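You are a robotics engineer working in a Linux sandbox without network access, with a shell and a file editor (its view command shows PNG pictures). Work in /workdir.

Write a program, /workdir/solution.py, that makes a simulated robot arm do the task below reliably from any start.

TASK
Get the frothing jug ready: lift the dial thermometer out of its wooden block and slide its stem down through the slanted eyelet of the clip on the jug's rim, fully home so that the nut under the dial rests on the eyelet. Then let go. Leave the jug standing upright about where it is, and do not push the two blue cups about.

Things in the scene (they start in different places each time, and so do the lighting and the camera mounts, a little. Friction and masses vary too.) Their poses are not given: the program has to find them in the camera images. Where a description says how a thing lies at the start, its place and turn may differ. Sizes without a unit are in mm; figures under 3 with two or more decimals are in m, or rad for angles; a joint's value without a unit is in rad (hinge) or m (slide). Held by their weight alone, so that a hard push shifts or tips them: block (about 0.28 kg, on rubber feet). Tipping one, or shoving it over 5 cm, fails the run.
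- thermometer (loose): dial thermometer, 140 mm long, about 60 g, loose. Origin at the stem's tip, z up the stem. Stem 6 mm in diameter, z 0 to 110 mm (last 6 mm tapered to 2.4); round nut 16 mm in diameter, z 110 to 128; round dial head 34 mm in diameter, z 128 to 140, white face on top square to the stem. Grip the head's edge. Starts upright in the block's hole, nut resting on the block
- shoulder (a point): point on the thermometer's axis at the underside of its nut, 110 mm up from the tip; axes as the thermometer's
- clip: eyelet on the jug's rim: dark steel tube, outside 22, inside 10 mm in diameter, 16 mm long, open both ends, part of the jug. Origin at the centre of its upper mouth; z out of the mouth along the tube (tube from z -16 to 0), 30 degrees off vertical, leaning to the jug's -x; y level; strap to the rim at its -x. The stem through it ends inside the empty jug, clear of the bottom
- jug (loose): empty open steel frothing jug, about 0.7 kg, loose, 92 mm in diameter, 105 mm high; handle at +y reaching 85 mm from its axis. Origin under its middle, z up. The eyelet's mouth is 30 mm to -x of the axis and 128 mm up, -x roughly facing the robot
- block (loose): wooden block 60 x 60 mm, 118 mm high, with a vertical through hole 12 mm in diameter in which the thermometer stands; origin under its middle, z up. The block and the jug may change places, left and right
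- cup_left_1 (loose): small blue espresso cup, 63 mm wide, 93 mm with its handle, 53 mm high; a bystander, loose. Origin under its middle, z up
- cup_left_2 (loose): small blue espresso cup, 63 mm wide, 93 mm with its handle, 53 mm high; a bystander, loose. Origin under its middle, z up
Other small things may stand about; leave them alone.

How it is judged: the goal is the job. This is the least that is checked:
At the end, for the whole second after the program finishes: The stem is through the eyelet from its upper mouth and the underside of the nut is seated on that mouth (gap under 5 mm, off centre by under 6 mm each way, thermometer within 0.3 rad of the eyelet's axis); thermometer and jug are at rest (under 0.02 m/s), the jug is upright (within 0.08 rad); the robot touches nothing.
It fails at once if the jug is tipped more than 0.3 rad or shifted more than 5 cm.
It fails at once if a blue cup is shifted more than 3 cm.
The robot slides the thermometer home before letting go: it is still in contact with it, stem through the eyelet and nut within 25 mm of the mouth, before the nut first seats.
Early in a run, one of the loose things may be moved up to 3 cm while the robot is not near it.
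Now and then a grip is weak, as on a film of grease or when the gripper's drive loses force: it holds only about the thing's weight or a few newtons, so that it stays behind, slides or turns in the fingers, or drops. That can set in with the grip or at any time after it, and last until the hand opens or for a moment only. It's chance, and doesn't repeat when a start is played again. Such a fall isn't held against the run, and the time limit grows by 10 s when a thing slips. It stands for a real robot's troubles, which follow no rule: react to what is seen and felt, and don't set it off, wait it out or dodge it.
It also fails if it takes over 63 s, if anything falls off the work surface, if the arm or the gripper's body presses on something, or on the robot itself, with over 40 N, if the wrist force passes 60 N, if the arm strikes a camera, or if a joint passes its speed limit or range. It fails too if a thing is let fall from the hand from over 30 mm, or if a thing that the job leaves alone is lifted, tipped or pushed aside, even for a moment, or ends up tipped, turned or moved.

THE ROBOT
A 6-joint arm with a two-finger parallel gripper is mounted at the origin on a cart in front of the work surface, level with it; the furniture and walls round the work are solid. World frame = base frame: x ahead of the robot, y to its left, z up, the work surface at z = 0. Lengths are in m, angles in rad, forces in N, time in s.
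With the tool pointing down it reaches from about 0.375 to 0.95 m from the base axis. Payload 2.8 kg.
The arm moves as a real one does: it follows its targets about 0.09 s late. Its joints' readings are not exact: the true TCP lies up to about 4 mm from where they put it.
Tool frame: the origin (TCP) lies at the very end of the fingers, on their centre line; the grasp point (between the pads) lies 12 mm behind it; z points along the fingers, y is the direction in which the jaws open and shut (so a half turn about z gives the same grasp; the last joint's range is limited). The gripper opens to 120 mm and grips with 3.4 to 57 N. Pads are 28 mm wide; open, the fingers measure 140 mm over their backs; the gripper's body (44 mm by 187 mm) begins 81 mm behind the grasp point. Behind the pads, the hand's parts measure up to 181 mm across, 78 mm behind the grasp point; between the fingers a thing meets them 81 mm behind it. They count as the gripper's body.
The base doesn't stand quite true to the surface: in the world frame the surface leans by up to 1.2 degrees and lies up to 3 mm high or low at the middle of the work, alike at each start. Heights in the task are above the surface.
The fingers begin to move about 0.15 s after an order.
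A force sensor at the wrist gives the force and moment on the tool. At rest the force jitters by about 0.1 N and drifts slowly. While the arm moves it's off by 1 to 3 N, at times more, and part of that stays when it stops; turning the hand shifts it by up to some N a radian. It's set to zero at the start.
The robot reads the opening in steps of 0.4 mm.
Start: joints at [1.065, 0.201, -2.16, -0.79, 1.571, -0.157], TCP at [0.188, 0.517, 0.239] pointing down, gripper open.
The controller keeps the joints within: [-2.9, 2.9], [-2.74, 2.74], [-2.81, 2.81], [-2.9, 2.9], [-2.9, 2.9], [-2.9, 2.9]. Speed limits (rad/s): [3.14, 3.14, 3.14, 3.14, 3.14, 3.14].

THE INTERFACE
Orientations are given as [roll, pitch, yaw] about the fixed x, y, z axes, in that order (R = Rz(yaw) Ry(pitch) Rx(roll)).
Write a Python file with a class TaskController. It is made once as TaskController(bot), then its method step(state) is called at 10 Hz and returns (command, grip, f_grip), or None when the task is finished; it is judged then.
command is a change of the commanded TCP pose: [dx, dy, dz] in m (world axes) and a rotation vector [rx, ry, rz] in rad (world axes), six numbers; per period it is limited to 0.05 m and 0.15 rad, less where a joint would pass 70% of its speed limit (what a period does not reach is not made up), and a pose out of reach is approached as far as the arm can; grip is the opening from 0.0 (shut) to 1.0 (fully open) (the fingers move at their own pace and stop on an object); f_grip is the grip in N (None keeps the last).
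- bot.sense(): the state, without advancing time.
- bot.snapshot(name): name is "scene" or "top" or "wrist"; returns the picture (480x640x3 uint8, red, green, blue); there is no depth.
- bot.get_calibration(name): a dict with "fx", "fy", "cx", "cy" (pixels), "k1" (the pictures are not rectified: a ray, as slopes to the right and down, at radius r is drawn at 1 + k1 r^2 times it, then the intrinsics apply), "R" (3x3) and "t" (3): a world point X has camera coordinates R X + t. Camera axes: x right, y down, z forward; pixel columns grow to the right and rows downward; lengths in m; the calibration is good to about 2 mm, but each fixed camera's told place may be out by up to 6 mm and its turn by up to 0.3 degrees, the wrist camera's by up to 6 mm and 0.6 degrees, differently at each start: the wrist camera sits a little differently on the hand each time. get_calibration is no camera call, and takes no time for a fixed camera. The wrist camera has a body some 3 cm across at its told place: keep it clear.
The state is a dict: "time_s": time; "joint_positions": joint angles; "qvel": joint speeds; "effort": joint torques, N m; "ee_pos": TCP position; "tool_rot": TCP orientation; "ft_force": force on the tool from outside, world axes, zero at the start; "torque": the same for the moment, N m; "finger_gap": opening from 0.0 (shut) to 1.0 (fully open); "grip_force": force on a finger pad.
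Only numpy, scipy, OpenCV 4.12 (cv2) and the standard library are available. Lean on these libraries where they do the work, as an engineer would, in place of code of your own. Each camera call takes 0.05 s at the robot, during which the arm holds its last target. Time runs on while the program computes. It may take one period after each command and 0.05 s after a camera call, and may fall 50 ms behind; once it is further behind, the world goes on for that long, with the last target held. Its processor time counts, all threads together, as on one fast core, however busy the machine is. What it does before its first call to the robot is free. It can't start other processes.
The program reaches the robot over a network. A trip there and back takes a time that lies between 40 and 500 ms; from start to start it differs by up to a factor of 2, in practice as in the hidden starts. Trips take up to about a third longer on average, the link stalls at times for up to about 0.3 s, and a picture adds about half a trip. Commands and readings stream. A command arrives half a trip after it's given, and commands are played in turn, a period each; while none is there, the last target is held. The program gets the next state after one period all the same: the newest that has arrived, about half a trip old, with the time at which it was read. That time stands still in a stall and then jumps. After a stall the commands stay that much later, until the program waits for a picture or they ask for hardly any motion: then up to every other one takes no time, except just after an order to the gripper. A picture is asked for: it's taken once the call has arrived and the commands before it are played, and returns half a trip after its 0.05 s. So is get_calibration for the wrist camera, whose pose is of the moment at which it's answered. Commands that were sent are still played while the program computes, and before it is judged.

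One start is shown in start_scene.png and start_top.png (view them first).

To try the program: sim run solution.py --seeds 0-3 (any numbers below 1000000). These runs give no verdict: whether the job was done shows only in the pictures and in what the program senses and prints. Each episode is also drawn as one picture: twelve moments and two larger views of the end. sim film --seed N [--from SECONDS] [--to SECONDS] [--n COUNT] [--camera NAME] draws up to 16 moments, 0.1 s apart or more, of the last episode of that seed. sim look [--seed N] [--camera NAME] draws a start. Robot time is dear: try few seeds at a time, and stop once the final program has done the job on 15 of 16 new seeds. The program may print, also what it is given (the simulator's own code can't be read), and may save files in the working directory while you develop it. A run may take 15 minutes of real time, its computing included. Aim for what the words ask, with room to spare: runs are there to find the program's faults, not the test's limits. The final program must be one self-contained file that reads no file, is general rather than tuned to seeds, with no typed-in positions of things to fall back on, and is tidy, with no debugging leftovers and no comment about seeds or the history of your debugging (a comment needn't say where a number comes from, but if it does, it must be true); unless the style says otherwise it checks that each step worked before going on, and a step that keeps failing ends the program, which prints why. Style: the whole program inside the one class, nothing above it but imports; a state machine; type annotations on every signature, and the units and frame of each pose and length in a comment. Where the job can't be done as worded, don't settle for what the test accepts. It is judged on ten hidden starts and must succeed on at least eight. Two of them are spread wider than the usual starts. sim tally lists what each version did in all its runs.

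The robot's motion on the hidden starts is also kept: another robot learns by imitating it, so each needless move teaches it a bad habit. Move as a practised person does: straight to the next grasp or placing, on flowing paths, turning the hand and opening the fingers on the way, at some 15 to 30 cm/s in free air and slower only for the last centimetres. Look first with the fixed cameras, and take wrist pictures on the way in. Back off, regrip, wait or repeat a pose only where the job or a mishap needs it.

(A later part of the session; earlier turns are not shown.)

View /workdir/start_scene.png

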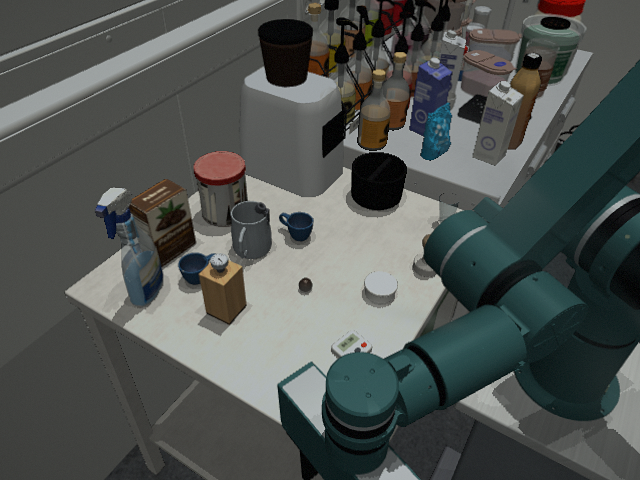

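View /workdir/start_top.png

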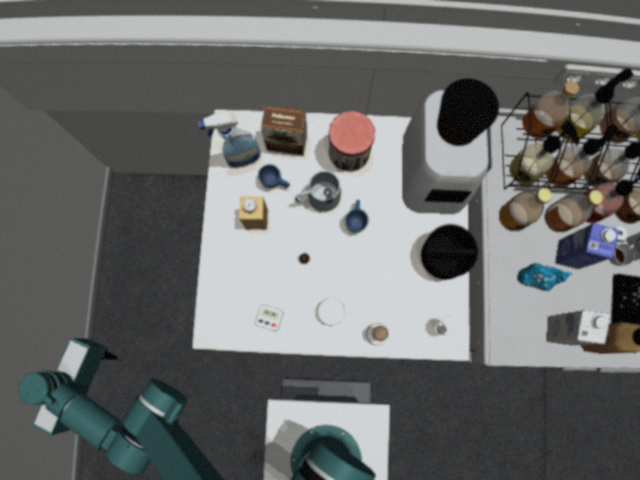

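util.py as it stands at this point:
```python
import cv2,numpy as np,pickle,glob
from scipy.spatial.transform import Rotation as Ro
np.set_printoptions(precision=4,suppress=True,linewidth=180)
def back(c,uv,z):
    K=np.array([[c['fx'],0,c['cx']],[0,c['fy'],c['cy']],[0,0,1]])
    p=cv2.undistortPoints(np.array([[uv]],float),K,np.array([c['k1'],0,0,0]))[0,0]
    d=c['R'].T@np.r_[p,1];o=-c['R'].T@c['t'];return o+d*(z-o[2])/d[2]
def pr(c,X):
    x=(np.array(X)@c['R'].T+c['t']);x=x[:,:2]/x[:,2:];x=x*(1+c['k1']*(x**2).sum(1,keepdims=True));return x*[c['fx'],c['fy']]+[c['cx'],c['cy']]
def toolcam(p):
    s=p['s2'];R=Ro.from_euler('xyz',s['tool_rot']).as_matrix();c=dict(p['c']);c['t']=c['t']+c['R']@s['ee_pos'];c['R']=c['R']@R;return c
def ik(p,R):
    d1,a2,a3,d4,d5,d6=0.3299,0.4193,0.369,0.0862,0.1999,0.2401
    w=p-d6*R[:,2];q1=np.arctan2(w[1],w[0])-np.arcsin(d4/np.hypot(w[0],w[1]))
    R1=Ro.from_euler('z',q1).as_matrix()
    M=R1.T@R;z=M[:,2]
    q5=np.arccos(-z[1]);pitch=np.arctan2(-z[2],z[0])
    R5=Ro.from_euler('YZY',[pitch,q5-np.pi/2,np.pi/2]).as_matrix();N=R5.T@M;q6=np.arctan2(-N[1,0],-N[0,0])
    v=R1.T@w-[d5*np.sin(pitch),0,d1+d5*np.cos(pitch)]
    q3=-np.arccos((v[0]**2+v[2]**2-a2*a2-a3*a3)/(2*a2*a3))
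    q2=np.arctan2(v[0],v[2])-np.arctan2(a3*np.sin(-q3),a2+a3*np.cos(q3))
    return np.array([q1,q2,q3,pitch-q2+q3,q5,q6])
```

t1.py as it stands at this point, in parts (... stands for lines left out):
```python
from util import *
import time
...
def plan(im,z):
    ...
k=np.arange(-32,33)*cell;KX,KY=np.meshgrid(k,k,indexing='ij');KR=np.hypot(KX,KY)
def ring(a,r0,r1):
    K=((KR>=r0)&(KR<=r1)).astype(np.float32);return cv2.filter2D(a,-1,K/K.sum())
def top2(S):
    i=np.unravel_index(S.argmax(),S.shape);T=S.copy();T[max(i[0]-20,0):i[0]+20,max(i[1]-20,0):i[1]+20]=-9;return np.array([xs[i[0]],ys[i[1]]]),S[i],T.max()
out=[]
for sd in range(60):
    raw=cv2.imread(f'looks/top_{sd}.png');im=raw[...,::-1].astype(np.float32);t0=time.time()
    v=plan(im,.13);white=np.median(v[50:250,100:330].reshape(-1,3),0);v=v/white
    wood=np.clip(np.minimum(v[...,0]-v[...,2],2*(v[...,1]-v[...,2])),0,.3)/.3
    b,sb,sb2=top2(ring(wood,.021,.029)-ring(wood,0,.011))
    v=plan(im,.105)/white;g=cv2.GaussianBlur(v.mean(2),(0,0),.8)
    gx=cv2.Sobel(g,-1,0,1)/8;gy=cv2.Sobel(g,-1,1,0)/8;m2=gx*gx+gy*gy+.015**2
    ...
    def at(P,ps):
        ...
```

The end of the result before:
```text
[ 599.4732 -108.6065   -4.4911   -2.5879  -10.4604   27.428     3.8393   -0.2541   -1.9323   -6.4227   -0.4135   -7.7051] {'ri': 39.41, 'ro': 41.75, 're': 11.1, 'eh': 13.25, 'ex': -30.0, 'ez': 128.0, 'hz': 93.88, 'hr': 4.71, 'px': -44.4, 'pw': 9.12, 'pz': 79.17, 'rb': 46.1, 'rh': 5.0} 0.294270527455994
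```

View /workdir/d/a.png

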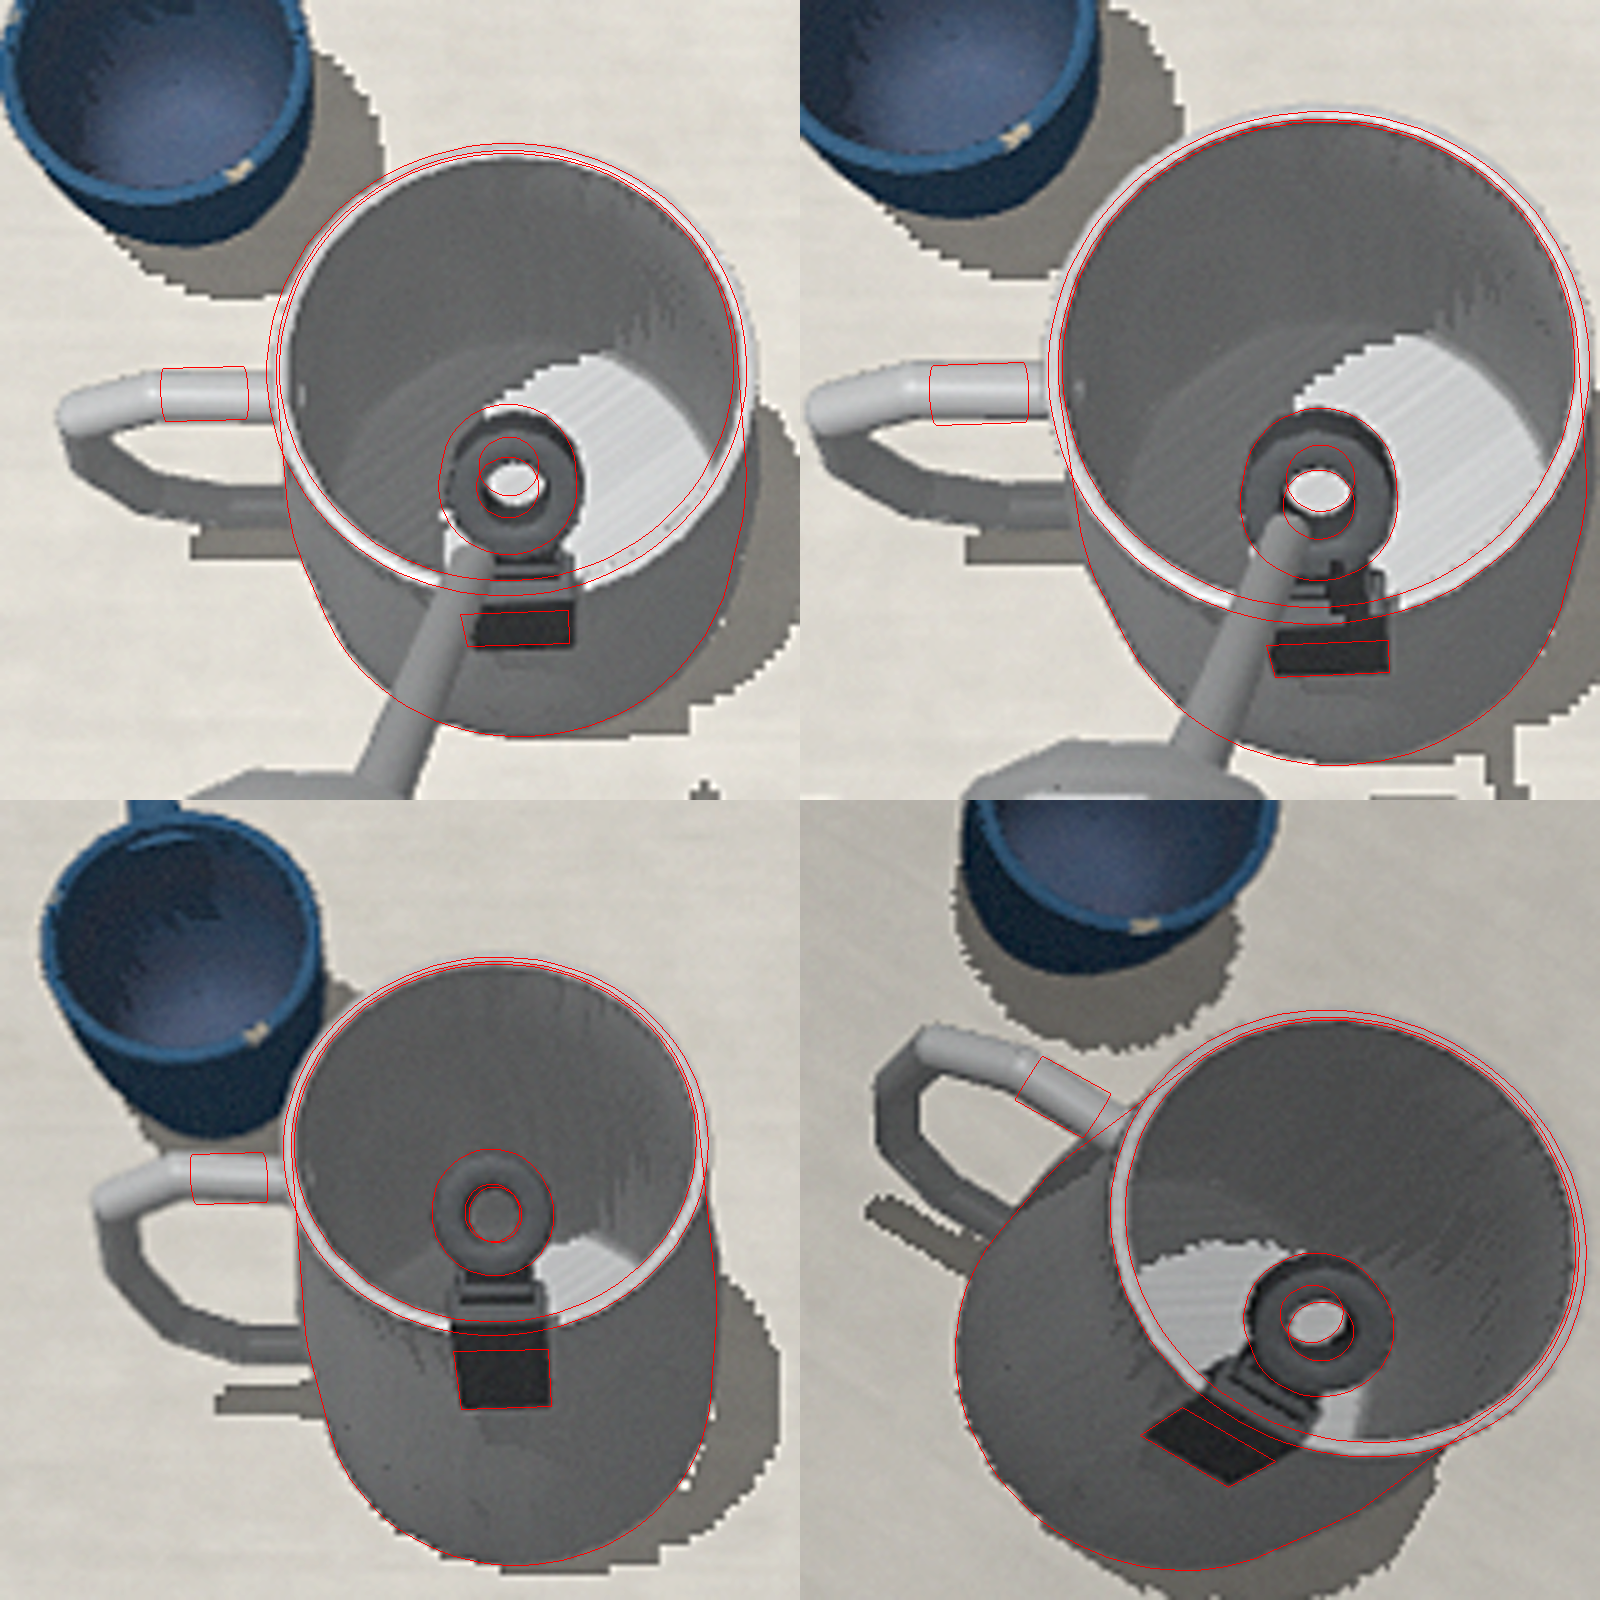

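```bash
cd /workdir; cat > solution.py <<'E'
from collections import deque
from typing import Any, Callable, Optional, Sequence

import cv2
import numpy as np
from scipy import ndimage
from scipy.spatial.transform import Rotation


class TaskController:
    """Takes the thermometer from its block and slides it home in the eyelet on the jug.

    Lengths are in m, angles in rad, forces in N, times in s and image positions in pixels.
    A pose is a 4x4 matrix, given in the world frame unless a comment says otherwise.
    Dial frame: origin in the middle of the thermometer's face, z up its stem.
    Rim frame: the jug's own axes, with the origin in the middle of its rim.
    A view is a picture with its calibration; "extrinsic" takes world points to camera points.
    """

    # Arm: shoulder height, upper arm, forearm, side offset, wrist link, wrist to TCP (m).
    LINKS = (0.3299, 0.4193, 0.369, 0.0862, 0.1999, 0.2401)
    START_TCP = (0.1878, 0.5171, 0.2385)  # m, world: the commanded TCP at the start
    START_YAW = 1.222  # rad, world, with the tool pointing down
    EASY_JOINTS = (2.6, 2.4, 2.58, 2.6, 2.6, 2.6)  # rad: comfortable joint range, either way
    # Airspace of the fixed equipment round the work: (low corner, high corner), m, world.
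    KEEP_OUT = (((0.665, -1.0, 0.0), (1.2, -0.18, 0.29)),
                ((0.79, -1.0, 0.0), (1.2, 1.0, 0.27)),
                ((0.25, -1.0, 0.0), (1.2, -0.39, 0.32)))
    SEARCH_AREA = ((0.26, 0.86), (-0.36, 0.42))  # m, world x and y
    CELL = 0.0025  # m: grid of the plan views made from the top camera

    # Things (m).
    LENGTH = 0.140  # face to tip
    SHOULDER = 0.030  # face to the underside of the nut
    HEAD = 0.034  # diameter
    BLOCK_HEIGHT = 0.118
    RIM_HEIGHT = 0.105
    TICK_RADIUS = 0.0122
    TICK_PITCH = 0.4527  # rad between the dial's 11 ticks

    # Gripper.
    STROKE = 0.120  # m
    OPEN = 0.060  # m between the pads on the way in and out
    GRIP_FORCE = 15.0  # N
    GRIP_DEPTH = 0.013  # m from the TCP back to the middle of the head

    # Motion.
    PERIOD = 0.1  # s
    FAST = 0.28  # m/s in free air
    ACCELERATION = 0.7  # m/s^2
    JOINT_SPEED = 1.7  # rad/s
    TURN_ARM = 0.22  # m of path that a turn of 1 rad counts for
    HOVER = 0.085  # m above the grasp, for the wrist picture of the dial
    FAR = 0.055  # m from the tip to the mouth, for the first picture of the jug
    NEAR = 0.014  # m from the tip to the mouth, for the last one
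    TRIES = 4  # failures of one step that end the program

    def __init__(self, bot: Any) -> None:
        self._build_models()
        self.bot = bot
        self.state: dict = {}
        self.phase = "survey"
        self.phases: dict[str, Callable[[], str]] = {
            "survey": self._survey, "sight": self._sight, "grip": self._grip,
            "align": self._align, "seat": self._seat, "release": self._release,
            "check": self._check, "lost": self._lost, "jammed": self._jammed}
        self.entered = 0.0  # s: when the phase began
        self.failures: dict[str, int] = {}
        self.target = self._pose(self.START_TCP, (np.pi, 0, self.START_YAW))  # commanded TCP
        self.path: deque = deque()  # TCP poses still to be commanded, one per period
        self.guard: Optional[Callable[[], Optional[str]]] = None  # may break off the path
        self.opening = self.STROKE  # m
        self.rest_force = np.zeros(3)  # N, world: what the sensor reads out of contact
        self.lens: dict = {}  # the wrist camera's calibration
        self.mount = np.eye(4)  # takes tool points to wrist camera points
        self.mount_checked = False
        self.dial = np.eye(4)  # pose of the thermometer where it is to be picked up
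        self.jug = np.eye(4)  # pose of the rim frame
        self.hold = np.eye(4)  # pose of the thermometer in the tool frame

    def step(self, state: dict) -> Optional[tuple[np.ndarray, float, float]]:
        """Plays the current path; when it is over or broken off, runs the current phase."""
        self.state = state
        if self.path and self.guard and (alarm := self.guard()):
            self.path.clear()
            self._enter(alarm)
        while not self.path:
            if self.phase == "end":
                return None
            self.guard = None
            self._enter(self.phases[self.phase]())
        pose = self.path.popleft()
        turn = Rotation.from_matrix(pose[:3, :3] @ self.target[:3, :3].T).as_rotvec()
        command = np.r_[pose[:3, 3] - self.target[:3, 3], turn]
        self.target = pose
        return command, self.opening / self.STROKE, self.GRIP_FORCE

    def _enter(self, phase: str) -> None:
        if phase != self.phase:
            self.phase, self.entered = phase, self.state["time_s"]

    def _retry(self, why: str, phase: str) -> str:
        """Counts a failure and returns the phase to go on with, or ends the program."""
        self.failures[why] = self.failures.get(why, 0) + 1
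        if self.failures[why] >= self.TRIES:
            print(f"Giving up: {why}.")
            self.path.clear()
            return "end"
        print(f"{self.state['time_s']:.1f} s: {why}; trying again.")
        return phase

    # ------------------------------------------------------------------ phases

    def _survey(self) -> str:
        """Finds the block and the jug from above and sets off for the thermometer."""
        top = self._fixed_view("top")
        block, jug = self._find_block(top), self._find_jug_from_above(top)
        if block is None or jug is None:
            self._wait(2)
            return self._retry("the block or the jug is not in the top picture", "survey")
        self.lens = self.bot.get_calibration("wrist")
        self.state = self.bot.sense()
        self.mount = self._extrinsic(self.lens) @ self._tool()
        self.jug = jug
        self._plan_grasp(np.r_[block, self.BLOCK_HEIGHT + self.SHOULDER])
        self._go_to_hover()
        return "sight"

    def _sight(self) -> str:
        """Measures the dial from the hover pose and goes down round it."""
        view = self._wrist_view()
        if not self.mount_checked:
            view = self._correct_mount(view)
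        dial = self._find_dial(view, [self.dial], 0.05, (0.05, 0.05, 0.004, 0.015, 0.015))
        if dial is None:
            self._move([(self._shift(self.target, (0, 0, 0.02)), self.FAST)])
            return self._retry("the dial is not in the wrist picture", "sight")
        self.dial[:3, 3] = dial[:3, 3]
        grasp = self.dial @ np.linalg.inv(self.hold)
        self._move([(self._shift(grasp, (0, 0, 0.045)), 0.2), (self._shift(grasp, (0, 0, 0.015)), 0.2),
                    (grasp, 0.08)])
        self._wait(1)
        return "grip"

    def _grip(self) -> str:
        """Closes on the head; once it is held, lifts it out and carries it to the jug."""
        self.opening = 0.0
        if not (self._holding() and self.state["grip_force"] > 0.5 * self.GRIP_FORCE):
            if self.state["time_s"] - self.entered > 2.0:
                return "lost"
            self._wait(1)
            return "grip"
        clear = self.LENGTH - self.SHOULDER + 0.045
        self._move([(self._shift(self.target, (0, 0, clear)), 0.2), (self._on_axis(self.FAR), self.FAST)],
                   pivot=self._tip(), blend=0.033)
        self._wait(1)
        self.guard = self._watch_grip
        return "align"

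    def _align(self) -> str:
        """Measures tip and eyelet in one picture; closes in, and when in line slides the stem in."""
        view = self._wrist_view()
        if not self._holding():
            return "lost"
        hold = self._find_hold(view)
        if hold is not None:
            self.hold = hold
        jug = self._find_jug(view, self._tool() @ self.hold)
        if hold is None or jug is None:
            self._move([(self._shift(self.target, (0, 0, 0.015)), self.FAST)])
            return self._retry("the stem or the eyelet is not clear in the wrist picture", "align")
        self.jug = jug
        tip = self._apply(np.linalg.inv(self.jug @ self.eyelet) @ self._tool(), self._tip())  # clip frame
        if tip[2] > self.NEAR + 0.012 or np.hypot(*tip[:2]) > 0.004:
            self._move([(self._on_axis(self.NEAR + 0.018), 0.2), (self._on_axis(self.NEAR), 0.1)],
                       pivot=self._tip())
            self._wait(1)
            self.guard = self._watch_grip
            return "align"
        home = self.SHOULDER - self.LENGTH
        self._move([(self._on_axis(0.007), 0.04), (self._on_axis(-0.012), 0.04),
                    (self._on_axis(home + 0.012), 0.12), (self._on_axis(home + 0.0015), 0.04)],
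                   pivot=self._tip())
        self.rest_force = np.array(self.state["ft_force"])
        self.guard = self._watch_stem
        return "seat"

    def _seat(self) -> str:
        """Creeps on until the nut is felt to touch the mouth."""
        if self._push() > 2.5 or self._gap(self.target) < -0.003:
            return "release"
        self.path.append(self._shift(self.target, -0.0006 * (self.jug @ self.eyelet)[:3, 2]))
        return "seat"

    def _release(self) -> str:
        """Opens the fingers and, once they are clear, draws the hand back."""
        self.opening = self.OPEN
        if self.state["finger_gap"] * self.STROKE < self.HEAD + 0.008:
            self._wait(1)
            if self.state["time_s"] - self.entered > 3.0:
                print("Giving up: the fingers do not open.")
                return "end"
            return "release"
        self._move([(self._shift(self.target, 0.06 * (self.jug @ self.eyelet)[:3, 2]), 0.2)])
        return "check"

    def _check(self) -> str:
        """Looks whether the thermometer rests in the eyelet."""
        view = self._wrist_view()
        return "end"

    def _lost(self) -> str:
        print("lost")
        self._wait(10)
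        return "check"

    def _jammed(self) -> str:
        """Draws the stem back out after it met resistance."""
        self._move([(self._on_axis(self.NEAR + 0.02), 0.1)])
        self.guard = self._watch_grip
        return self._retry("the stem met resistance", "align")

    # ------------------------------------------------------------------ touch

    def _holding(self) -> bool:
        return abs(self.state["finger_gap"] * self.STROKE - self.HEAD) < 0.004

    def _push(self) -> float:
        """Force (N) that pushes the hand back out along the eyelet's axis."""
        return float((self.state["ft_force"] - self.rest_force) @ (self.jug @ self.eyelet)[:3, 2])

    def _watch_grip(self) -> Optional[str]:
        return None if self._holding() else "lost"

    def _watch_stem(self) -> Optional[str]:
        if np.linalg.norm(self.state["ft_force"] - self.rest_force) > 7.0:
            return "jammed" if self._gap(self._tool()) > 0.005 else "release"
        return self._watch_grip()

    # ------------------------------------------------------------------ geometry

    @staticmethod
    def _pose(place: Sequence[float] = (0, 0, 0), angles: Sequence[float] = (0, 0, 0)) -> np.ndarray:
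        """Pose from a position (m) and roll, pitch, yaw (rad)."""
        pose = np.eye(4)
        pose[:3, :3], pose[:3, 3] = Rotation.from_euler("xyz", angles).as_matrix(), place
        return pose

    @staticmethod
    def _shift(pose: np.ndarray, offset: Sequence[float]) -> np.ndarray:
        """The pose moved by an offset (m) in the frame that the pose is given in."""
        moved = pose.copy()
        moved[:3, 3] += offset
        return moved

    @staticmethod
    def _apply(pose: np.ndarray, points: np.ndarray) -> np.ndarray:
        return points @ pose[:3, :3].T + pose[:3, 3]

    def _tool(self) -> np.ndarray:
        """Measured pose of the TCP."""
        return self._pose(self.state["ee_pos"], self.state["tool_rot"])

    def _tip(self) -> np.ndarray:
        """Position (m) of the stem's tip in the tool frame."""
        return self._apply(self.hold, np.array([0, 0, -self.LENGTH]))

    def _on_axis(self, height: float) -> np.ndarray:
        """TCP pose that has the stem on the eyelet's axis, its tip a height (m) above the mouth."""
        return self.jug @ self.eyelet @ self._pose((0, 0, height + self.LENGTH)) @ np.linalg.inv(self.hold)

    def _gap(self, tool: np.ndarray) -> float:
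        """Height (m) of the nut above the mouth, along the eyelet's axis, at a TCP pose."""
        return (np.linalg.inv(self.jug @ self.eyelet) @ tool @ self.hold)[2, 3] - self.SHOULDER

    def _joints(self, poses: np.ndarray) -> np.ndarray:
        """Joint angles (rad) for a stack of TCP poses; out of reach, the elbow is straight or folded."""
        shoulder, upper, fore, side, link, hand = self.LINKS
        wrist = poses[:, :3, 3] - hand * poses[:, :3, 2]
        radius = np.hypot(wrist[:, 0], wrist[:, 1])
        q1 = np.arctan2(wrist[:, 1], wrist[:, 0]) - np.arcsin(side / radius)
        turn = Rotation.from_euler("z", -q1[:, None]).as_matrix() @ poses[:, :3, :3]
        pitch = np.arctan2(-turn[:, 2, 2], turn[:, 0, 2])
        q5 = np.arccos(-turn[:, 1, 2])
        q6 = np.arctan2(-turn[:, 1, 0], -turn[:, 1, 1])
        out = np.sqrt(radius ** 2 - side ** 2) - link * np.sin(pitch)
        up = wrist[:, 2] - shoulder - link * np.cos(pitch)
        bend = np.arccos(np.clip((out ** 2 + up ** 2 - upper ** 2 - fore ** 2) / (2 * upper * fore), -1, 1))
        q2 = np.arctan2(out, up) - np.arctan2(fore * np.sin(bend), upper + fore * np.cos(bend))
        return np.c_[q1, q2, -bend, pitch - q2 - bend, q5, q6]

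    # ------------------------------------------------------------------ planning and motion

    def _strain(self, poses: np.ndarray) -> np.ndarray:
        """Cost of each TCP pose in a stack, for being near joint limits or fixed equipment."""
        joints = self._joints(poses)
        cost = (np.clip(np.abs(joints) - self.EASY_JOINTS, 0, None) ** 2).sum(1) / 0.1 ** 2
        cost += np.clip(0.7 + joints[:, 2], 0, None) ** 2 / 0.15 ** 2
        points = self.hand @ poses[:, :3, :3].transpose(0, 2, 1) + poses[:, None, :3, 3]
        for low, high in self.KEEP_OUT:
            outside = np.maximum(low - points, points - high)
            distance = np.linalg.norm(np.clip(outside, 0, None), axis=2) + np.minimum(outside.max(2), 0)
            cost += np.clip(0.03 - distance.min(1), 0, None) ** 2 / 0.008 ** 2
        return cost

    def _plan_grasp(self, face: np.ndarray) -> None:
        """Chooses the hand's heading and its slant to the stem, for a dial upright at face (m, world).

        The pads are flat, so the hand may slant about the jaws' axis. That takes over part of the
        eyelet's lean, and keeps the elbow within its range when the jug stands near the robot.
        """
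        yaws = np.arange(-1.4, 2.6, 0.1)
        dials = np.array([self._pose(face, (0, 0, yaw)) for yaw in yaws])
        jug_yaw = np.arctan2(self.jug[1, 0], self.jug[0, 0])
        hand_yaw = np.arctan2(self.target[1, 0], self.target[0, 0])
        options = []
        for slant in np.radians(np.arange(0, 41, 5)):
            self.hold = (self._pose((0, 0, -self.GRIP_DEPTH), (np.pi, slant, 0)) @ self._pose((0, 0, 0.006)))
            cost = self._strain(dials @ np.linalg.inv(self.hold))
            cost += self._strain(np.array([self._on_axis(h) for h in (self.FAR, -0.03, -0.11)])).max()
            cost += 0.4 * (yaws - jug_yaw) ** 2 + 0.1 * (yaws - hand_yaw) ** 2 + (slant - 0.26) ** 2 / 0.3 ** 2
            options.append((cost.min(), dials[cost.argmin()], self.hold))
        _, self.dial, self.hold = min(options, key=lambda option: option[0])

    def _go_to_hover(self) -> None:
        """Swings round the base to above the grasp, setting the fingers on the way."""
        self.opening = self.OPEN
        hover = self._shift(self.dial @ np.linalg.inv(self.hold), (0, 0, self.HOVER))
        turn = Rotation.from_matrix(hover[:3, :3] @ self.target[:3, :3].T).as_rotvec()
        middle = np.eye(4)
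        middle[:3, :3] = Rotation.from_rotvec(turn / 2).as_matrix() @ self.target[:3, :3]
        middle[:3, 3] = (self.target[:3, 3] + hover[:3, 3]) / 2
        middle[:2, 3] *= max(1.0, 0.46 / np.hypot(*middle[:2, 3]))
        self._move([(middle, self.FAST), (hover, self.FAST)], blend=1.0)

    def _wait(self, periods: int) -> None:
        self.path.extend([self.path[-1] if self.path else self.target] * periods)

    def _move(self, legs: Sequence[tuple[np.ndarray, float]], pivot: Sequence[float] = (0, 0, 0),
              blend: float = 0.02) -> None:
        """Queues one flowing move through legs of (TCP pose, top speed in m/s).

        The pivot (m, tool frame) runs on straight lines, whose corners are rounded over blend (m).
        """
        pivot, start = np.asarray(pivot, float), Rotation.from_matrix(self.target[:3, :3])
        corners = np.array([
            np.r_[self._apply(pose, pivot),
                  (Rotation.from_matrix(pose[:3, :3]) * start.inv()).as_rotvec() * self.TURN_ARM]
            for pose in [self.target] + [pose for pose, _ in legs]])
        steps = np.diff(corners, axis=0)
        lengths = np.linalg.norm(steps, axis=1) + 1e-9
        u = np.linspace(0, 1, 30, endpoint=False)[:, None]
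        pieces, limits, begin = [], [], corners[0]
        for i, (_, speed) in enumerate(legs):
            last = i + 1 == len(legs)
            cut = 0.0 if last else min(blend, 0.48 * lengths[i], 0.48 * lengths[i + 1])
            end = corners[i + 1] - cut * steps[i] / lengths[i]
            pieces.append(begin + u * (end - begin))
            limits.append(np.full(len(u), speed))
            if not last:
                begin = corners[i + 1] + cut * steps[i + 1] / lengths[i + 1]
                pieces.append((1 - u) ** 2 * end + 2 * u * (1 - u) * corners[i + 1] + u ** 2 * begin)
                limits.append(np.linspace(speed, legs[i + 1][1], len(u)))
        points, speed = np.vstack(pieces + [corners[-1]]), np.r_[np.concatenate(limits), 0.0]

        def poses(points: np.ndarray) -> np.ndarray:
            stack = np.tile(np.eye(4), (len(points), 1, 1))
            stack[:, :3, :3] = (Rotation.from_rotvec(points[:, 3:] / self.TURN_ARM) * start).as_matrix()
            stack[:, :3, 3] = points[:, :3] - stack[:, :3, :3] @ pivot
            return stack

        ds = np.linalg.norm(np.diff(points, axis=0), axis=1) + 1e-9
        bend = np.linalg.norm(np.diff(np.diff(points, axis=0) / ds[:, None], axis=0), axis=1) / ds[1:]
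        gearing = np.abs(np.diff(self._joints(poses(points)), axis=0)).max(1) / ds
        speed[:-1] = np.minimum(speed[:-1], self.JOINT_SPEED / (gearing + 1e-9))
        speed[1:-1] = np.minimum(speed[1:-1], np.sqrt(1.5 * self.ACCELERATION / (bend + 1e-9)))
        speed[0] = 0.0
        gain = 2 * self.ACCELERATION * np.r_[0, np.cumsum(ds)]
        speed = np.sqrt(np.clip(np.minimum(
            np.minimum.accumulate(speed ** 2 - gain) + gain,
            np.minimum.accumulate((speed ** 2 + gain)[::-1])[::-1] - gain), 1e-12, None))
        times = np.r_[0, np.cumsum(2 * ds / (speed[1:] + speed[:-1]))]
        ticks = np.linspace(0, times[-1], int(np.ceil(times[-1] / self.PERIOD)) + 1)[1:]
        self.path.extend(poses(np.column_stack([np.interp(ticks, times, column) for column in points.T])))

    # ------------------------------------------------------------------ models

    def _build_models(self) -> None:
        """Sets up the shapes that are matched to the pictures (m, each in its thing's own frame).

        A part is (corner points of a convex solid, +1 if it is darker than what lies round it, -1 if
        brighter, 0 if either, test for the points of its outline that are real edges).
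        """
        angles = np.linspace(0, 2 * np.pi, 48, endpoint=False)

        def rings(*profile: tuple[float, float]) -> np.ndarray:
            return np.vstack([np.c_[r * np.cos(angles), r * np.sin(angles), np.full(len(angles), z)]
                              for r, z in profile])

        self.eyelet = self._pose((-0.030, 0, 0.128 - self.RIM_HEIGHT), (0, -np.pi / 6, 0))  # rim frame
        tube = self._apply(self.eyelet, rings((0.011, -0.001), (0.011, -0.0145)))
        bar = rings((0.0047, 0.047), (0.0047, 0.063))[:, [0, 2, 1]] - (0, 0, 0.011)
        strap = np.array([(-0.0444, y, z) for y in (-0.0091, 0.0091) for z in (-0.0258, 0.0)])
        self.jug_round = [
            (rings((0.0393, 0.0)), 1, lambda p: p[:, 0] > -0.036),
            (rings((0.0418, -0.001)), 0, lambda p: p[:, 0] > -0.039),
            (rings((0.046, -0.102), (0.046, -0.065), (0.04, 0.0)), 0, lambda p: p[:, 2] < -0.03)]
        self.jug_fittings = [
            (tube, 1, lambda p: p[:, 0] > -0.034),
            (bar, 0, lambda p: np.abs(p[:, 1] - 0.055) < 0.0078),
            (strap, 1, lambda p: p[:, 2] < -0.002)]

        self.stem = (rings((0.0012, -self.LENGTH), (0.003, 0.006 - self.LENGTH), (0.003, -self.SHOULDER)),
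                     0, lambda p: p[:, 2] < -self.SHOULDER - 0.002)
        self.nut = rings((0.008, -self.SHOULDER), (0.008, -0.012))
        self.head = rings((self.HEAD / 2, -0.012), (self.HEAD / 2, 0.0))
        self.face = (rings((0.015, 0.0)), -1, lambda p: p[:, 2] < 1)

        # Corners of the gripper's body, the camera and the wrist, tool frame.
        self.hand = np.array(
            [(x, y, z) for x in (-0.022, 0.022) for y in (-0.094, 0, 0.094) for z in (-0.09, -0.16)]
            + [(0.092, y, -0.148) for y in (0.005, 0.04)]
            + [(x, y, -0.24) for x in (-0.045, 0.045) for y in (-0.045, 0.045)])

    def _fingers(self) -> list:
        """The two fingers as parts, tool frame, at the present opening."""
        half = self.state["finger_gap"] * self.STROKE / 2
        shape = np.array([(0.0135, 0.0025, 0), (0.0135, 0.009, 0), (0.0135, 0.009, -0.05), (0.012, 0, -0.001),
                          (-0.0135, 0, -0.001), (-0.0135, 0, -0.05), (-0.0135, 0.009, -0.05)])
        return [((shape + (0, half, 0)) * (1, side, 1), 1, lambda p: p[:, 2] > -0.035) for side in (-1, 1)]

    # ------------------------------------------------------------------ cameras

    @staticmethod
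    def _extrinsic(calibration: dict) -> np.ndarray:
        return np.vstack([np.c_[calibration["R"], calibration["t"]], (0, 0, 0, 1)])

    @staticmethod
    def _view(picture: np.ndarray, lens: dict, extrinsic: np.ndarray) -> dict:
        grey = cv2.cvtColor(picture.astype(np.float32), cv2.COLOR_RGB2GRAY)
        smooth = cv2.GaussianBlur(grey, (0, 0), 0.6)
        slope = cv2.merge([cv2.Scharr(smooth, -1, 1, 0, scale=1 / 32), cv2.Scharr(smooth, -1, 0, 1, scale=1 / 32)])
        return {"picture": picture, "grey": grey, "slope": slope, "extrinsic": extrinsic, "k1": lens["k1"],
                "focal": np.array([lens["fx"], lens["fy"]]), "centre": np.array([lens["cx"], lens["cy"]])}

    def _fixed_view(self, name: str) -> dict:
        calibration = self.bot.get_calibration(name)
        return self._view(self.bot.snapshot(name), calibration, self._extrinsic(calibration))

    def _wrist_view(self) -> dict:
        picture = self.bot.snapshot("wrist")
        self.state = self.bot.sense()
        return self._view(picture, self.lens, self.mount @ np.linalg.inv(self._tool()))

    def _project(self, view: dict, pose: np.ndarray, points: np.ndarray) -> np.ndarray:
        """Pixels of points (m) that are given in the frame of a pose."""
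        seen = self._apply(view["extrinsic"] @ pose, points)
        ray = seen[:, :2] / seen[:, 2:]
        return ray * (1 + view["k1"] * (ray ** 2).sum(1, keepdims=True)) * view["focal"] + view["centre"]

    @staticmethod
    def _onto_plane(view: dict, pose: np.ndarray, pixels: np.ndarray) -> np.ndarray:
        """Where the rays through pixels meet the xy plane of a pose (m, in that pose's frame)."""
        flat = ((pixels - view["centre"]) / view["focal"]).astype(float).reshape(-1, 1, 2)
        flat = cv2.undistortPoints(flat, np.eye(3), np.array([view["k1"], 0, 0, 0]))[:, 0]
        camera = np.linalg.inv(view["extrinsic"] @ pose)
        rays = np.c_[flat, np.ones(len(flat))] @ camera[:3, :3].T
        return camera[:3, 3] - rays * (camera[2, 3] / rays[:, 2:])

    @staticmethod
    def _sample(image: np.ndarray, pixels: np.ndarray) -> np.ndarray:
        """Image values at a two-dimensional array of pixels."""
        return cv2.remap(image, pixels.astype(np.float32), None, cv2.INTER_LINEAR)

    # ------------------------------------------------------------------ matching shapes to edges

    def _cover(self, view: dict, solids: Sequence[tuple[np.ndarray, np.ndarray]]) -> np.ndarray:
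        """Mask of the pixels on or next to convex solids, each given as (pose, corner points)."""
        mask = np.zeros(view["grey"].shape, np.uint8)
        for pose, points in solids:
            hull = cv2.convexHull(np.rint(self._project(view, pose, points)).astype(np.int32))
            cv2.fillConvexPoly(mask, hull, 1)
            cv2.polylines(mask, [hull], True, 1, 4)
        return mask

    def _outline(self, view: dict, pose: np.ndarray, parts: Sequence[tuple],
                 hidden: Optional[np.ndarray] = None, spacing: float = 1.5) -> tuple[np.ndarray, ...]:
        """Points (m, own frame) along the parts' outlines, with their outward normals in the image,
        their polarities and the numbers of their parts."""
        found = []
        for number, (corners, polarity, is_edge) in enumerate(parts):
            pixels = self._project(view, pose, corners)
            loop = cv2.convexHull(pixels.astype(np.float32), returnPoints=False)[:, 0]
            loop = np.r_[loop, loop[0]]
            sides = np.diff(pixels[loop], axis=0)
            lengths = np.hypot(*sides.T)
            along = np.r_[0, np.cumsum(lengths)]
            places = np.arange(0, along[-1], spacing)
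            side = np.searchsorted(along, places, "right") - 1
            share = ((places - along[side]) / lengths[side])[:, None]
            points = (1 - share) * corners[loop[side]] + share * corners[loop[side + 1]]
            keep = is_edge(points)
            if hidden is not None:
                keep &= self._sample(hidden, (pixels[loop[side]] + share * sides[side])[None])[0] == 0
            normals = sides[side][:, ::-1] * (1, -1) / lengths[side, None]
            found.append((points[keep], normals[keep], np.full(keep.sum(), polarity), np.full(keep.sum(), number)))
        return tuple(np.concatenate(column) for column in zip(*found))

    def _edgeness(self, view: dict, pixels: np.ndarray, normals: np.ndarray, polarity: np.ndarray) -> np.ndarray:
        """How well (0 to 1) the picture shows each outline point's edge, for a row of pixels per point."""
        slope = self._sample(view["slope"], pixels)
        across = (slope * normals[:, None]).sum(2)
        across = np.where(across * polarity[:, None] < 0, 0, across)
        return (across ** 2 / ((slope ** 2).sum(2) + 2.0 ** 2)) ** 2

    def _match(self, view: dict, pose: np.ndarray, parts: Sequence[tuple],
               hidden: Optional[np.ndarray] = None) -> float:
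        """Share (0 to 1) of the parts' outlines that the picture shows."""
        points, normals, polarity, _ = self._outline(view, pose, parts, hidden)
        if not len(points):
            return 0.0
        return float(self._edgeness(view, self._project(view, pose, points)[:, None], normals, polarity).mean())

    def _best_shift(self, view: dict, pose: np.ndarray, parts: Sequence[tuple], reach: int) -> np.ndarray:
        """Shift (pixels, up to reach) that best lays the parts' outlines on the picture's edges."""
        points, normals, _, _ = self._outline(view, pose, parts)
        pixels = np.rint(self._project(view, pose, points)).astype(int)
        low, size = pixels.min(0), np.ptp(pixels, axis=0) + 1
        template = np.zeros((size[1], size[0], 2), np.float32)
        template[tuple((pixels - low).T[::-1])] = np.c_[normals[:, 0] ** 2 - normals[:, 1] ** 2, 2 * normals.prod(1)]
        window = np.dstack(np.meshgrid(*(np.arange(low[i] - reach, low[i] + size[i] + reach) for i in (0, 1))))
        gx, gy = cv2.split(self._sample(view["slope"], window))
        field = cv2.merge([gx ** 2 - gy ** 2, 2 * gx * gy]) / (gx ** 2 + gy ** 2 + 4.0 ** 2)[..., None]
        return np.array(cv2.minMaxLoc(cv2.matchTemplate(field, template, cv2.TM_CCORR))[3]) - reach

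    def _fit(self, view: dict, pose: np.ndarray, parts: Sequence[tuple], spread: Sequence[float],
             reaches: Sequence[float], hidden: Optional[np.ndarray] = None,
             marks: Optional[tuple[np.ndarray, np.ndarray]] = None, prior: Optional[np.ndarray] = None) -> np.ndarray:
        """Refines a pose until the parts' outlines lie on edges and marks (points, pixels) coincide.

        Each round looks for edges within its reach (pixels). The spread says how far the pose may be
        from the prior: three lengths (m) and three angles (rad), in the thing's own frame.
        """
        prior = pose if prior is None else prior
        nudges = [self._pose(nudge[:3], nudge[3:]) for nudge in 1e-5 * np.eye(6)]
        for reach in reaches:
            points, normals, polarity, _ = self._outline(view, pose, parts, hidden)
            if not len(points):
                break
            pixels = self._project(view, pose, points)
            offsets = np.arange(-reach - 0.25, reach + 0.3, 0.25)
            slope = self._sample(view["slope"], pixels[:, None] + offsets[:, None] * normals[:, None])
            across = (slope * normals[:, None]).sum(2)
            across = np.where(polarity[:, None] == 0, np.abs(across), across * polarity[:, None])
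            across = ndimage.gaussian_filter1d(across, 1.5, axis=1, mode="nearest")
            peak = (across[:, 1:-1] >= across[:, :-2]) & (across[:, 1:-1] > across[:, 2:])
            merit = peak * (np.clip(across, 0, None) ** 2 / ((slope ** 2).sum(2) + 3.0 ** 2)).clip(0, 1)[:, 1:-1] ** 2
            best = (merit * np.exp(-0.5 * (offsets[1:-1] / reach) ** 2)).argmax(1)
            before, at, after = (across[np.arange(len(best)), best + k] for k in range(3))
            error = offsets[best + 1] + 0.125 * np.clip((after - before) / (2 * at - before - after + 1e-6), -1, 1)
            weight = merit[np.arange(len(best)), best] / 0.8 ** 2
            if marks is not None:
                axes = np.tile(np.eye(2), (len(marks[0]), 1))
                points, normals = np.r_[points, marks[0].repeat(2, 0)], np.r_[normals, axes]
                error = np.r_[error, (marks[1] - self._project(view, pose, marks[0])).ravel()]
                weight = np.r_[weight, np.full(len(axes), 1 / 0.3 ** 2)]
                pixels = self._project(view, pose, points)
            jacobian = np.column_stack([((self._project(view, pose @ nudge, points) - pixels) * normals).sum(1)
                                        for nudge in nudges]) / 1e-5
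            back = np.linalg.inv(pose) @ prior
            back = np.r_[back[:3, 3], Rotation.from_matrix(back[:3, :3]).as_rotvec()]
            stiffness, change = np.diag(1 / np.square(spread)), np.zeros(6)
            for scale in (1.0, 0.6, 0.4, 0.4):
                weighted = jacobian.T * weight / (1 + ((error - jacobian @ change) / (scale * reach)) ** 2) ** 2
                change = np.linalg.solve(weighted @ jacobian + stiffness, weighted @ error + stiffness @ back)
            pose = pose @ self._pose(change[:3], change[3:])
        return pose

    # ------------------------------------------------------------------ finding things from above

    def _plan_view(self, top: dict, height: float) -> tuple[np.ndarray, np.ndarray]:
        """World positions (m) of a level grid at a height (m), and their colours over the surface's."""
        xs, ys = (np.arange(low, high, self.CELL) for low, high in self.SEARCH_AREA)
        grid = np.stack(np.meshgrid(xs, ys, [height], indexing="ij"), -1)[:, :, 0]
        pixels = self._project(top, np.eye(4), grid.reshape(-1, 3)).reshape(len(xs), len(ys), 2)
        colour = self._sample(top["picture"], pixels).astype(np.float32)
        return grid, colour / np.median(colour[20:-60:4, 60:-60:4], axis=(0, 1))

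    def _ring_mean(self, plan: np.ndarray, inner: float, outer: float, harmonic: Callable = np.ones_like) -> np.ndarray:
        """Mean of a plan view between two radii (m) round each cell, weighted by twice the bearing."""
        x, y = np.mgrid[-24:25, -24:25] * self.CELL
        ring = (np.hypot(x, y) >= inner) & (np.hypot(x, y) <= outer)
        return cv2.filter2D(plan, -1, (ring * harmonic(2 * np.arctan2(y, x)) / ring.sum()).astype(np.float32))

    def _find_block(self, top: dict) -> Optional[np.ndarray]:
        """World x and y (m) of the dial, as a pale spot within wood."""
        grid, colour = self._plan_view(top, self.BLOCK_HEIGHT + self.SHOULDER / 2)
        red, green, blue = cv2.split(colour)
        wood = np.clip(np.minimum(red - blue, 2 * (green - blue)) / 0.3, 0, 1)
        score = self._ring_mean(wood, 0.021, 0.029) - self._ring_mean(wood, 0, 0.011)
        return grid.reshape(-1, 3)[score.argmax(), :2] if score.max() > 0.5 else None

    def _find_jug_from_above(self, top: dict) -> Optional[np.ndarray]:
        """Rough pose of the jug: a grey ring of the rim's size, with a dark clip and a handle."""
        grid, colour = self._plan_view(top, self.RIM_HEIGHT)
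        grey = cv2.GaussianBlur(colour.mean(2), (0, 0), 0.6)
        gx, gy = np.gradient(grey)
        power = gx ** 2 + gy ** 2 + 0.02 ** 2
        steel = ((np.ptp(colour, axis=2) < 0.13) & (grey > 0.22) & (grey < 0.85)).astype(np.float32)
        score = self._ring_mean(steel, 0.03, 0.04) * (
            self._ring_mean((gx ** 2 - gy ** 2) / power, 0.038, 0.044, np.cos)
            + self._ring_mean(2 * gx * gy / power, 0.038, 0.044, np.sin))
        peaks = (score == ndimage.maximum_filter(score, 25)) & (score > max(0.35, 0.7 * score.max()))
        if not peaks.any():
            return None
        shade = top["grey"] / np.median(top["grey"][120:340:4, 220:420:4])
        handle = np.array([(0, y, -0.011) for y in np.arange(0.052, 0.076, 0.004)])
        clip = np.r_[self.jug_fittings[0][0][:48:6], [(-0.042, y, 0.003) for y in (-0.005, 0, 0.005)]]
        options = []
        for place, roundness in zip(grid[peaks], score[peaks]):
            body = self._match(top, self._pose(place), self.jug_round[2:])
            for yaw in np.radians(np.arange(-69, 70, 3)):
                pose = self._pose(place, (0, 0, yaw))
                on, left, right, dark = (
                    self._sample(shade, self._project(top, pose, points)[None])[0]
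                    for points in (handle, handle + (0.011, 0, 0), handle - (0.011, 0, 0), clip))
                fittings = (np.abs(on - (left + right) / 2) - np.abs(left - right) / 2).mean() - 1.5 * dark.mean()
                options.append((roundness + body, fittings, pose))
        return max(options, key=lambda option: option[:2])[2]

    # ------------------------------------------------------------------ finding things from the wrist

    def _correct_mount(self, view: dict) -> dict:
        """Corrects the wrist camera's told place by where it sees the fingers; returns the view anew."""
        tool, fingers = self._tool(), self._fingers()
        shift = self._best_shift(view, tool, fingers, 24)
        guess = self._pose(self._onto_plane(view, tool, self._project(view, tool, np.zeros((1, 3))) + shift)[0])
        seen = self._fit(view, tool @ guess, fingers, (0.005, 0.005, 0.005, 1e-5, 1e-5, 1e-5),
                         (6, 4, 2.5, 2), prior=tool)
        if self._match(view, seen, fingers) > 0.5:
            self.mount, self.mount_checked = view["extrinsic"] @ seen, True
        return dict(view, extrinsic=self.mount @ np.linalg.inv(tool))

    def _find_ticks(self, view: dict, guesses: Sequence[np.ndarray],
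                    reach: float) -> Optional[tuple[np.ndarray, tuple[np.ndarray, np.ndarray]]]:
        """Looks for the dial's hub and ticks within reach (m) of the guessed poses.

        Returns a rough pose, and the ticks as points (m, dial frame) with their pixels.
        """
        logs = np.log(view["grey"] + 10)
        thin = cv2.morphologyEx(logs, cv2.MORPH_BLACKHAT, np.ones((5, 5), np.uint8))
        count, labels = cv2.connectedComponents((thin > 0.3).astype(np.uint8))
        rows, columns = np.nonzero(labels)
        mass, *moments = (np.bincount(labels[rows, columns], thin[rows, columns] * factor, count)[1:]
                          for factor in (1, columns, rows))
        blobs = (np.column_stack(moments) / mass[:, None])[mass > 1.0]
        size = 0.0012 * view["focal"][0] / (view["extrinsic"] @ guesses[0])[2, 3]
        spots = cv2.GaussianBlur(logs, (0, 0), 2 * size) - cv2.GaussianBlur(logs, (0, 0), size)
        hubs = np.argwhere((spots == cv2.dilate(spots, np.ones((9, 9)))) & (spots > 0.15))[:, ::-1]
        if not len(blobs) or not len(hubs):
            return None
        bearings = np.radians(np.arange(0, 360, 2))[:, None] + self.TICK_PITCH * np.arange(11)
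        best, most = None, 5.5
        for guess in guesses:
            marks = self._onto_plane(view, guess, blobs)
            for hub in self._onto_plane(view, guess, hubs):
                spokes = (marks - hub) @ (1, 1j, 0) / self.TICK_RADIUS
                near = np.flatnonzero(np.abs(np.abs(spokes) - 1) < 0.25)
                if np.linalg.norm(hub) > reach or len(near) < 7:
                    continue
                miss = np.abs(spokes[near] / np.median(np.abs(spokes[near])) - np.exp(1j * bearings)[..., None])
                votes = np.clip(1 - (miss.min(2) / 0.16) ** 2, 0, None)
                spin = votes.sum(1).argmax()
                if votes[spin].sum() > most:
                    most, hit = votes[spin].sum(), votes[spin] > 0
                    turned = bearings[spin, hit]
                    points = self.TICK_RADIUS * np.c_[np.cos(turned), np.sin(turned), 0 * turned]
                    best = guess @ self._pose(hub), (points, blobs[near[miss[spin, hit].argmin(1)]])
        return best

    def _find_dial(self, view: dict, guesses: Sequence[np.ndarray], reach: float,
                   spread: Sequence[float]) -> Optional[np.ndarray]:
        """Pose of the dial from its face; spread is as for _fit, without the turn about the stem."""
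        found = self._find_ticks(view, guesses, reach)
        if found is None:
            return None
        return self._fit(view, found[0], [self.face], (*spread, 0.1), (4, 2, 1.5), marks=found[1])

    def _find_hold(self, view: dict) -> Optional[np.ndarray]:
        """Pose of the held thermometer in the tool frame, from its face and its stem."""
        tool = self._tool()
        guesses = [tool @ self.hold @ self._pose(angles=(0, swing, 0)) for swing in (0, -0.2, 0.2, -0.4, 0.4, -0.6, 0.6)]
        found = self._find_ticks(view, guesses, 0.03)
        if found is None:
            return None
        pose, marks = found
        pose = self._fit(view, pose, [self.face], (0.02, 0.004, 0.02, 0.01, 0.2, 0.1), (4, 2, 1.5), marks=marks)
        hidden = self._cover(view, [(pose, self.head), (pose, self.nut)] + [(tool, part[0]) for part in self._fingers()])
        swings = [pose @ self._pose(angles=(lean, swing, 0))
                  for swing in np.arange(-0.05, 0.051, 0.00625) for lean in np.arange(-0.02, 0.021, 0.005)]
        points, normals, polarity, _ = self._outline(view, pose, [self.stem], hidden, 1.0)
        edges = self._edgeness(view, np.stack([self._project(view, swung, points) for swung in swings], 1),
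                               normals, polarity)
        tip = points[:, 2] < 0.008 - self.LENGTH
        start = swings[(edges[~tip].mean(0) + 0.5 * edges[tip].mean(0)).argmax()]
        pose = self._fit(view, start, [self.stem, self.face], (0.02, 0.004, 0.02, 0.015, 0.05, 0.1), (2, 1.5, 1.5),
                         self._cover(view, [(pose, self.nut)]) * 0 + (hidden & ~self._cover(view, [(pose, self.face[0])])), marks, prior=pose)
        if self._match(view, pose, [self.stem], hidden) < 0.25:
            return None
        hold = np.linalg.inv(tool) @ pose
        side = np.cross((0, -1, 0), hold[:3, 2])
        hold[:3, 0] = side / np.linalg.norm(side)
        hold[:3, 1] = np.cross(hold[:3, 2], hold[:3, 0])
        return hold

    def _find_jug(self, view: dict, dial: np.ndarray) -> Optional[np.ndarray]:
        """Pose of the jug near its last known one, given the pose of the thermometer in front of it."""
        hidden = self._cover(view, [(dial, self.head), (dial, self.nut), (dial, self.stem[0])]
                             + [(self._tool(), part[0]) for part in self._fingers()])
        shift = self._best_shift(view, self.jug, self.jug_round, 70)
        centre = self._project(view, self.jug, np.zeros((1, 3))) + shift
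        prior = self.jug @ self._pose(self._onto_plane(view, self.jug, centre)[0])
        pose = self._fit(view, prior, self.jug_round[::2], (0.05, 0.05, 0.006, 0.012, 0.012, 1e-4), (4, 2.5), hidden)
        turns = [pose @ self._pose(angles=(0, 0, turn)) for turn in np.radians(np.arange(-60, 61, 2.5))]
        pose = max(turns, key=lambda turned: self._match(view, turned, self.jug_fittings, hidden))
        level = self._pose(prior[:3, 3], (0, 0, np.arctan2(pose[1, 0], pose[0, 0])))
        pose = self._fit(view, pose, self.jug_round + self.jug_fittings, (0.05, 0.05, 0.006, 0.012, 0.012, 0.1),
                         (2, 1.5, 1.25), hidden, prior=level)
        seen = self._match(view, pose, self.jug_round[:1], hidden), self._match(view, pose, self.jug_fittings, hidden)
        return pose if min(seen) > 0.3 else None
E
cat > mkdev.py <<'E'
import sys
s=open('solution.py').read()
s+='''

import pickle, time as _t, os as _os
_Base=TaskController
class _Bot:
    def __init__(s,b,log): s.b=b; s.log=log
    def sense(s): return s.b.sense()
    def get_calibration(s,n):
        c=s.b.get_calibration(n); s.log['cal'][n]=c; return c
    def snapshot(s,n):
        im=s.b.snapshot(n); o=s.o
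        s.log['pics'].append(dict(n=n,im=im,s=s.b.sense(),phase=o.phase,pre={k:(v.copy() if hasattr(v,'copy') else v) for k,v in vars(o).items() if k in('mount','hold','jug','dial','lens','target','mount_checked','stand')})); return im
class TaskController(_Base):
    def __init__(s,bot):
        s.log=dict(cal={},pics=[],steps=[]); b=_Bot(bot,s.log); b.o=s; super().__init__(b); s.name='runs/%d.pkl'%(_t.time()*100); s.last=None
    def step(s,st):
        t=_t.process_time()
        try: r=super().step(st)
        except Exception:
            import traceback; traceback.print_exc(); r=None
        s.log['steps'].append(dict(s=st,phase=s.phase,target=s.target,hold=s.hold.copy(),jug=s.jug.copy(),dial=s.dial.copy(),open=s.opening,cpu=_t.process_time()-t,n=len(s.path)))
        if r is None or st['time_s']>60: pickle.dump(s.log,open(s.name,'wb'))
        if r is None: print('LOG',s.name,round(st['time_s'],1))
        return r
'''
if len(sys.argv)>1: s+=open(sys.argv[1]).read()
open('dev.py','w').write(s)
E
mkdir -p runs
cat > o1.py <<'E'
from util import *
from solution import TaskController as T
import time
L,P=pickle.load(open('d/ex1.pkl','rb'));c=T(None)
s=L[60][0];c.state=s;print(c._joints(c._tool()[None]),s['joint_positions'])
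s=L[140][0];c.state=s;print(c._joints(c._tool()[None]),s['joint_positions'])
c.lens=P[3]['c'];c.state=P[3]['s2'];c.mount=c._extrinsic(c.lens)@c._tool();m0=c.mount.copy()
def V(i): c.state=P[i]['s'];return c._view(P[i]['im'],c.lens,c.mount@np.linalg.inv(c._tool()))
for i in (0,2,5,11,4):
    c.mount=m0;t=time.time();v=c._correct_mount(V(i));print(i,(np.linalg.inv(m0)@c.mount)[:3,3]*1e3,c._match(v,c._tool(),c._fingers()),time.time()-t)
for i in (2,3,4,5):
    t=time.time();d=c._find_dial(V(i),[c._pose((.51,.2,.148))],.05,(.05,.05,.004,.015,.015));print(i,d[:3,3]*1e3,time.time()-t)
c.hold=c._pose((0,0,-.005),(np.pi,0,0))@c._pose((0,0,.006));c.jug=c._pose((.58,-.09,.105),(0,0,.3))
for i in (7,8,10,11,12):
    t=time.time();v=V(i);h=c._find_hold(v);print(i,h[:3,3]*1e3,h[:3,2],c._apply(h,np.array([0,0,-.14]))*1e3,time.time()-t)
    if i>7: t=time.time();j=c._find_jug(v,c._tool()@h);print('   ',j[:3,3]*1e3,Ro.from_matrix(j[:3,:3]).as_rotvec(),time.time()-t)
D=pickle.load(open(glob.glob('d/probe*')[0],'rb'));cal=D['top'][1]
for sd in range(60):
    t=time.time();v=c._view(cv2.imread(f'looks/top_{sd}.png')[...,::-1].copy(),cal,c._extrinsic(cal));b=c._find_block(v);c.jug=c._find_jug_from_above(v)
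    c.target=c._pose(c.START_TCP,(np.pi,0,c.START_YAW));c._plan_grasp(np.r_[b,.148]);c.path.clear();c._go_to_hover();t=time.time()-t
    q=c._joints(np.array(c.path));n=len(c.path);g=c.target=c.dial@np.linalg.inv(c.hold);c.path.clear();c.state=dict(finger_gap=.28,grip_force=15);c._grip();q2=c._joints(np.array(list(c.path)+[g,c._on_axis(-.11),c._on_axis(-.03)]))
    print(sd,b,c.jug[:2,3],'yaw %.0f grasp %.0f slant %.0f'%tuple(np.degrees([np.arctan2(c.jug[1,0],c.jug[0,0]),np.arctan2(c.dial[1,0],c.dial[0,0]),np.arctan2(-c.hold[0,2],-c.hold[2,2])])),n,len(c.path),'elbow %.2f %.2f %.2f'%(q[:,2].min(),q2[:,2].min(),q2[:,2].max()),c._strain(g[None]).round(1),'%.2f'%t)
E
OMP_NUM_THREADS=1 python3 o1.py
```

```text
[[ 0.1959  0.4486 -2.2474 -1.1414  1.5652  0.1963]] [ 0.1958  0.4486 -2.2477 -1.1416  1.5652  0.1963]
[[-0.5778 -0.5466 -2.7064 -0.8313  2.0285 -1.0438]] [-0.5779 -0.5467 -2.7066 -0.8313  2.0285 -1.0439]
0 [-2.6413  1.5407 -4.9876] 0.8246367518782403 0.07130646705627441
2 [-2.6044  1.5803 -5.1038] 0.8198853481108173 0.05591082572937012
5 [-2.5208  1.2586 -4.6852] 0.8758377295317614 0.04203057289123535
11 [-3.8342  0.4532 -1.4357] 0.7454205163053664 0.036180734634399414
4 [-2.5292  1.2528 -4.6452] 0.8758963917744189 0.04046225547790527
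2 [517.8538 182.5798 140.5929] 0.05546164512634277
3 [517.5309 183.5821 143.3572] 0.05213189125061035
4 [516.6724 183.4686 140.2109] 0.04887843132019043
5 [515.4574 183.3576 139.0184] 0.05919146537780762
Traceback (most recent call last):
  File "/workdir/o1.py", line 15, in <module>
    t=time.time();v=V(i);h=c._find_hold(v);print(i,h[:3,3]*1e3,h[:3,2],c._apply(h,np.array([0,0,-.14]))*1e3,time.time()-t)
                                                   ~^^^^^^
TypeError: 'NoneType' object is not subscriptable
```

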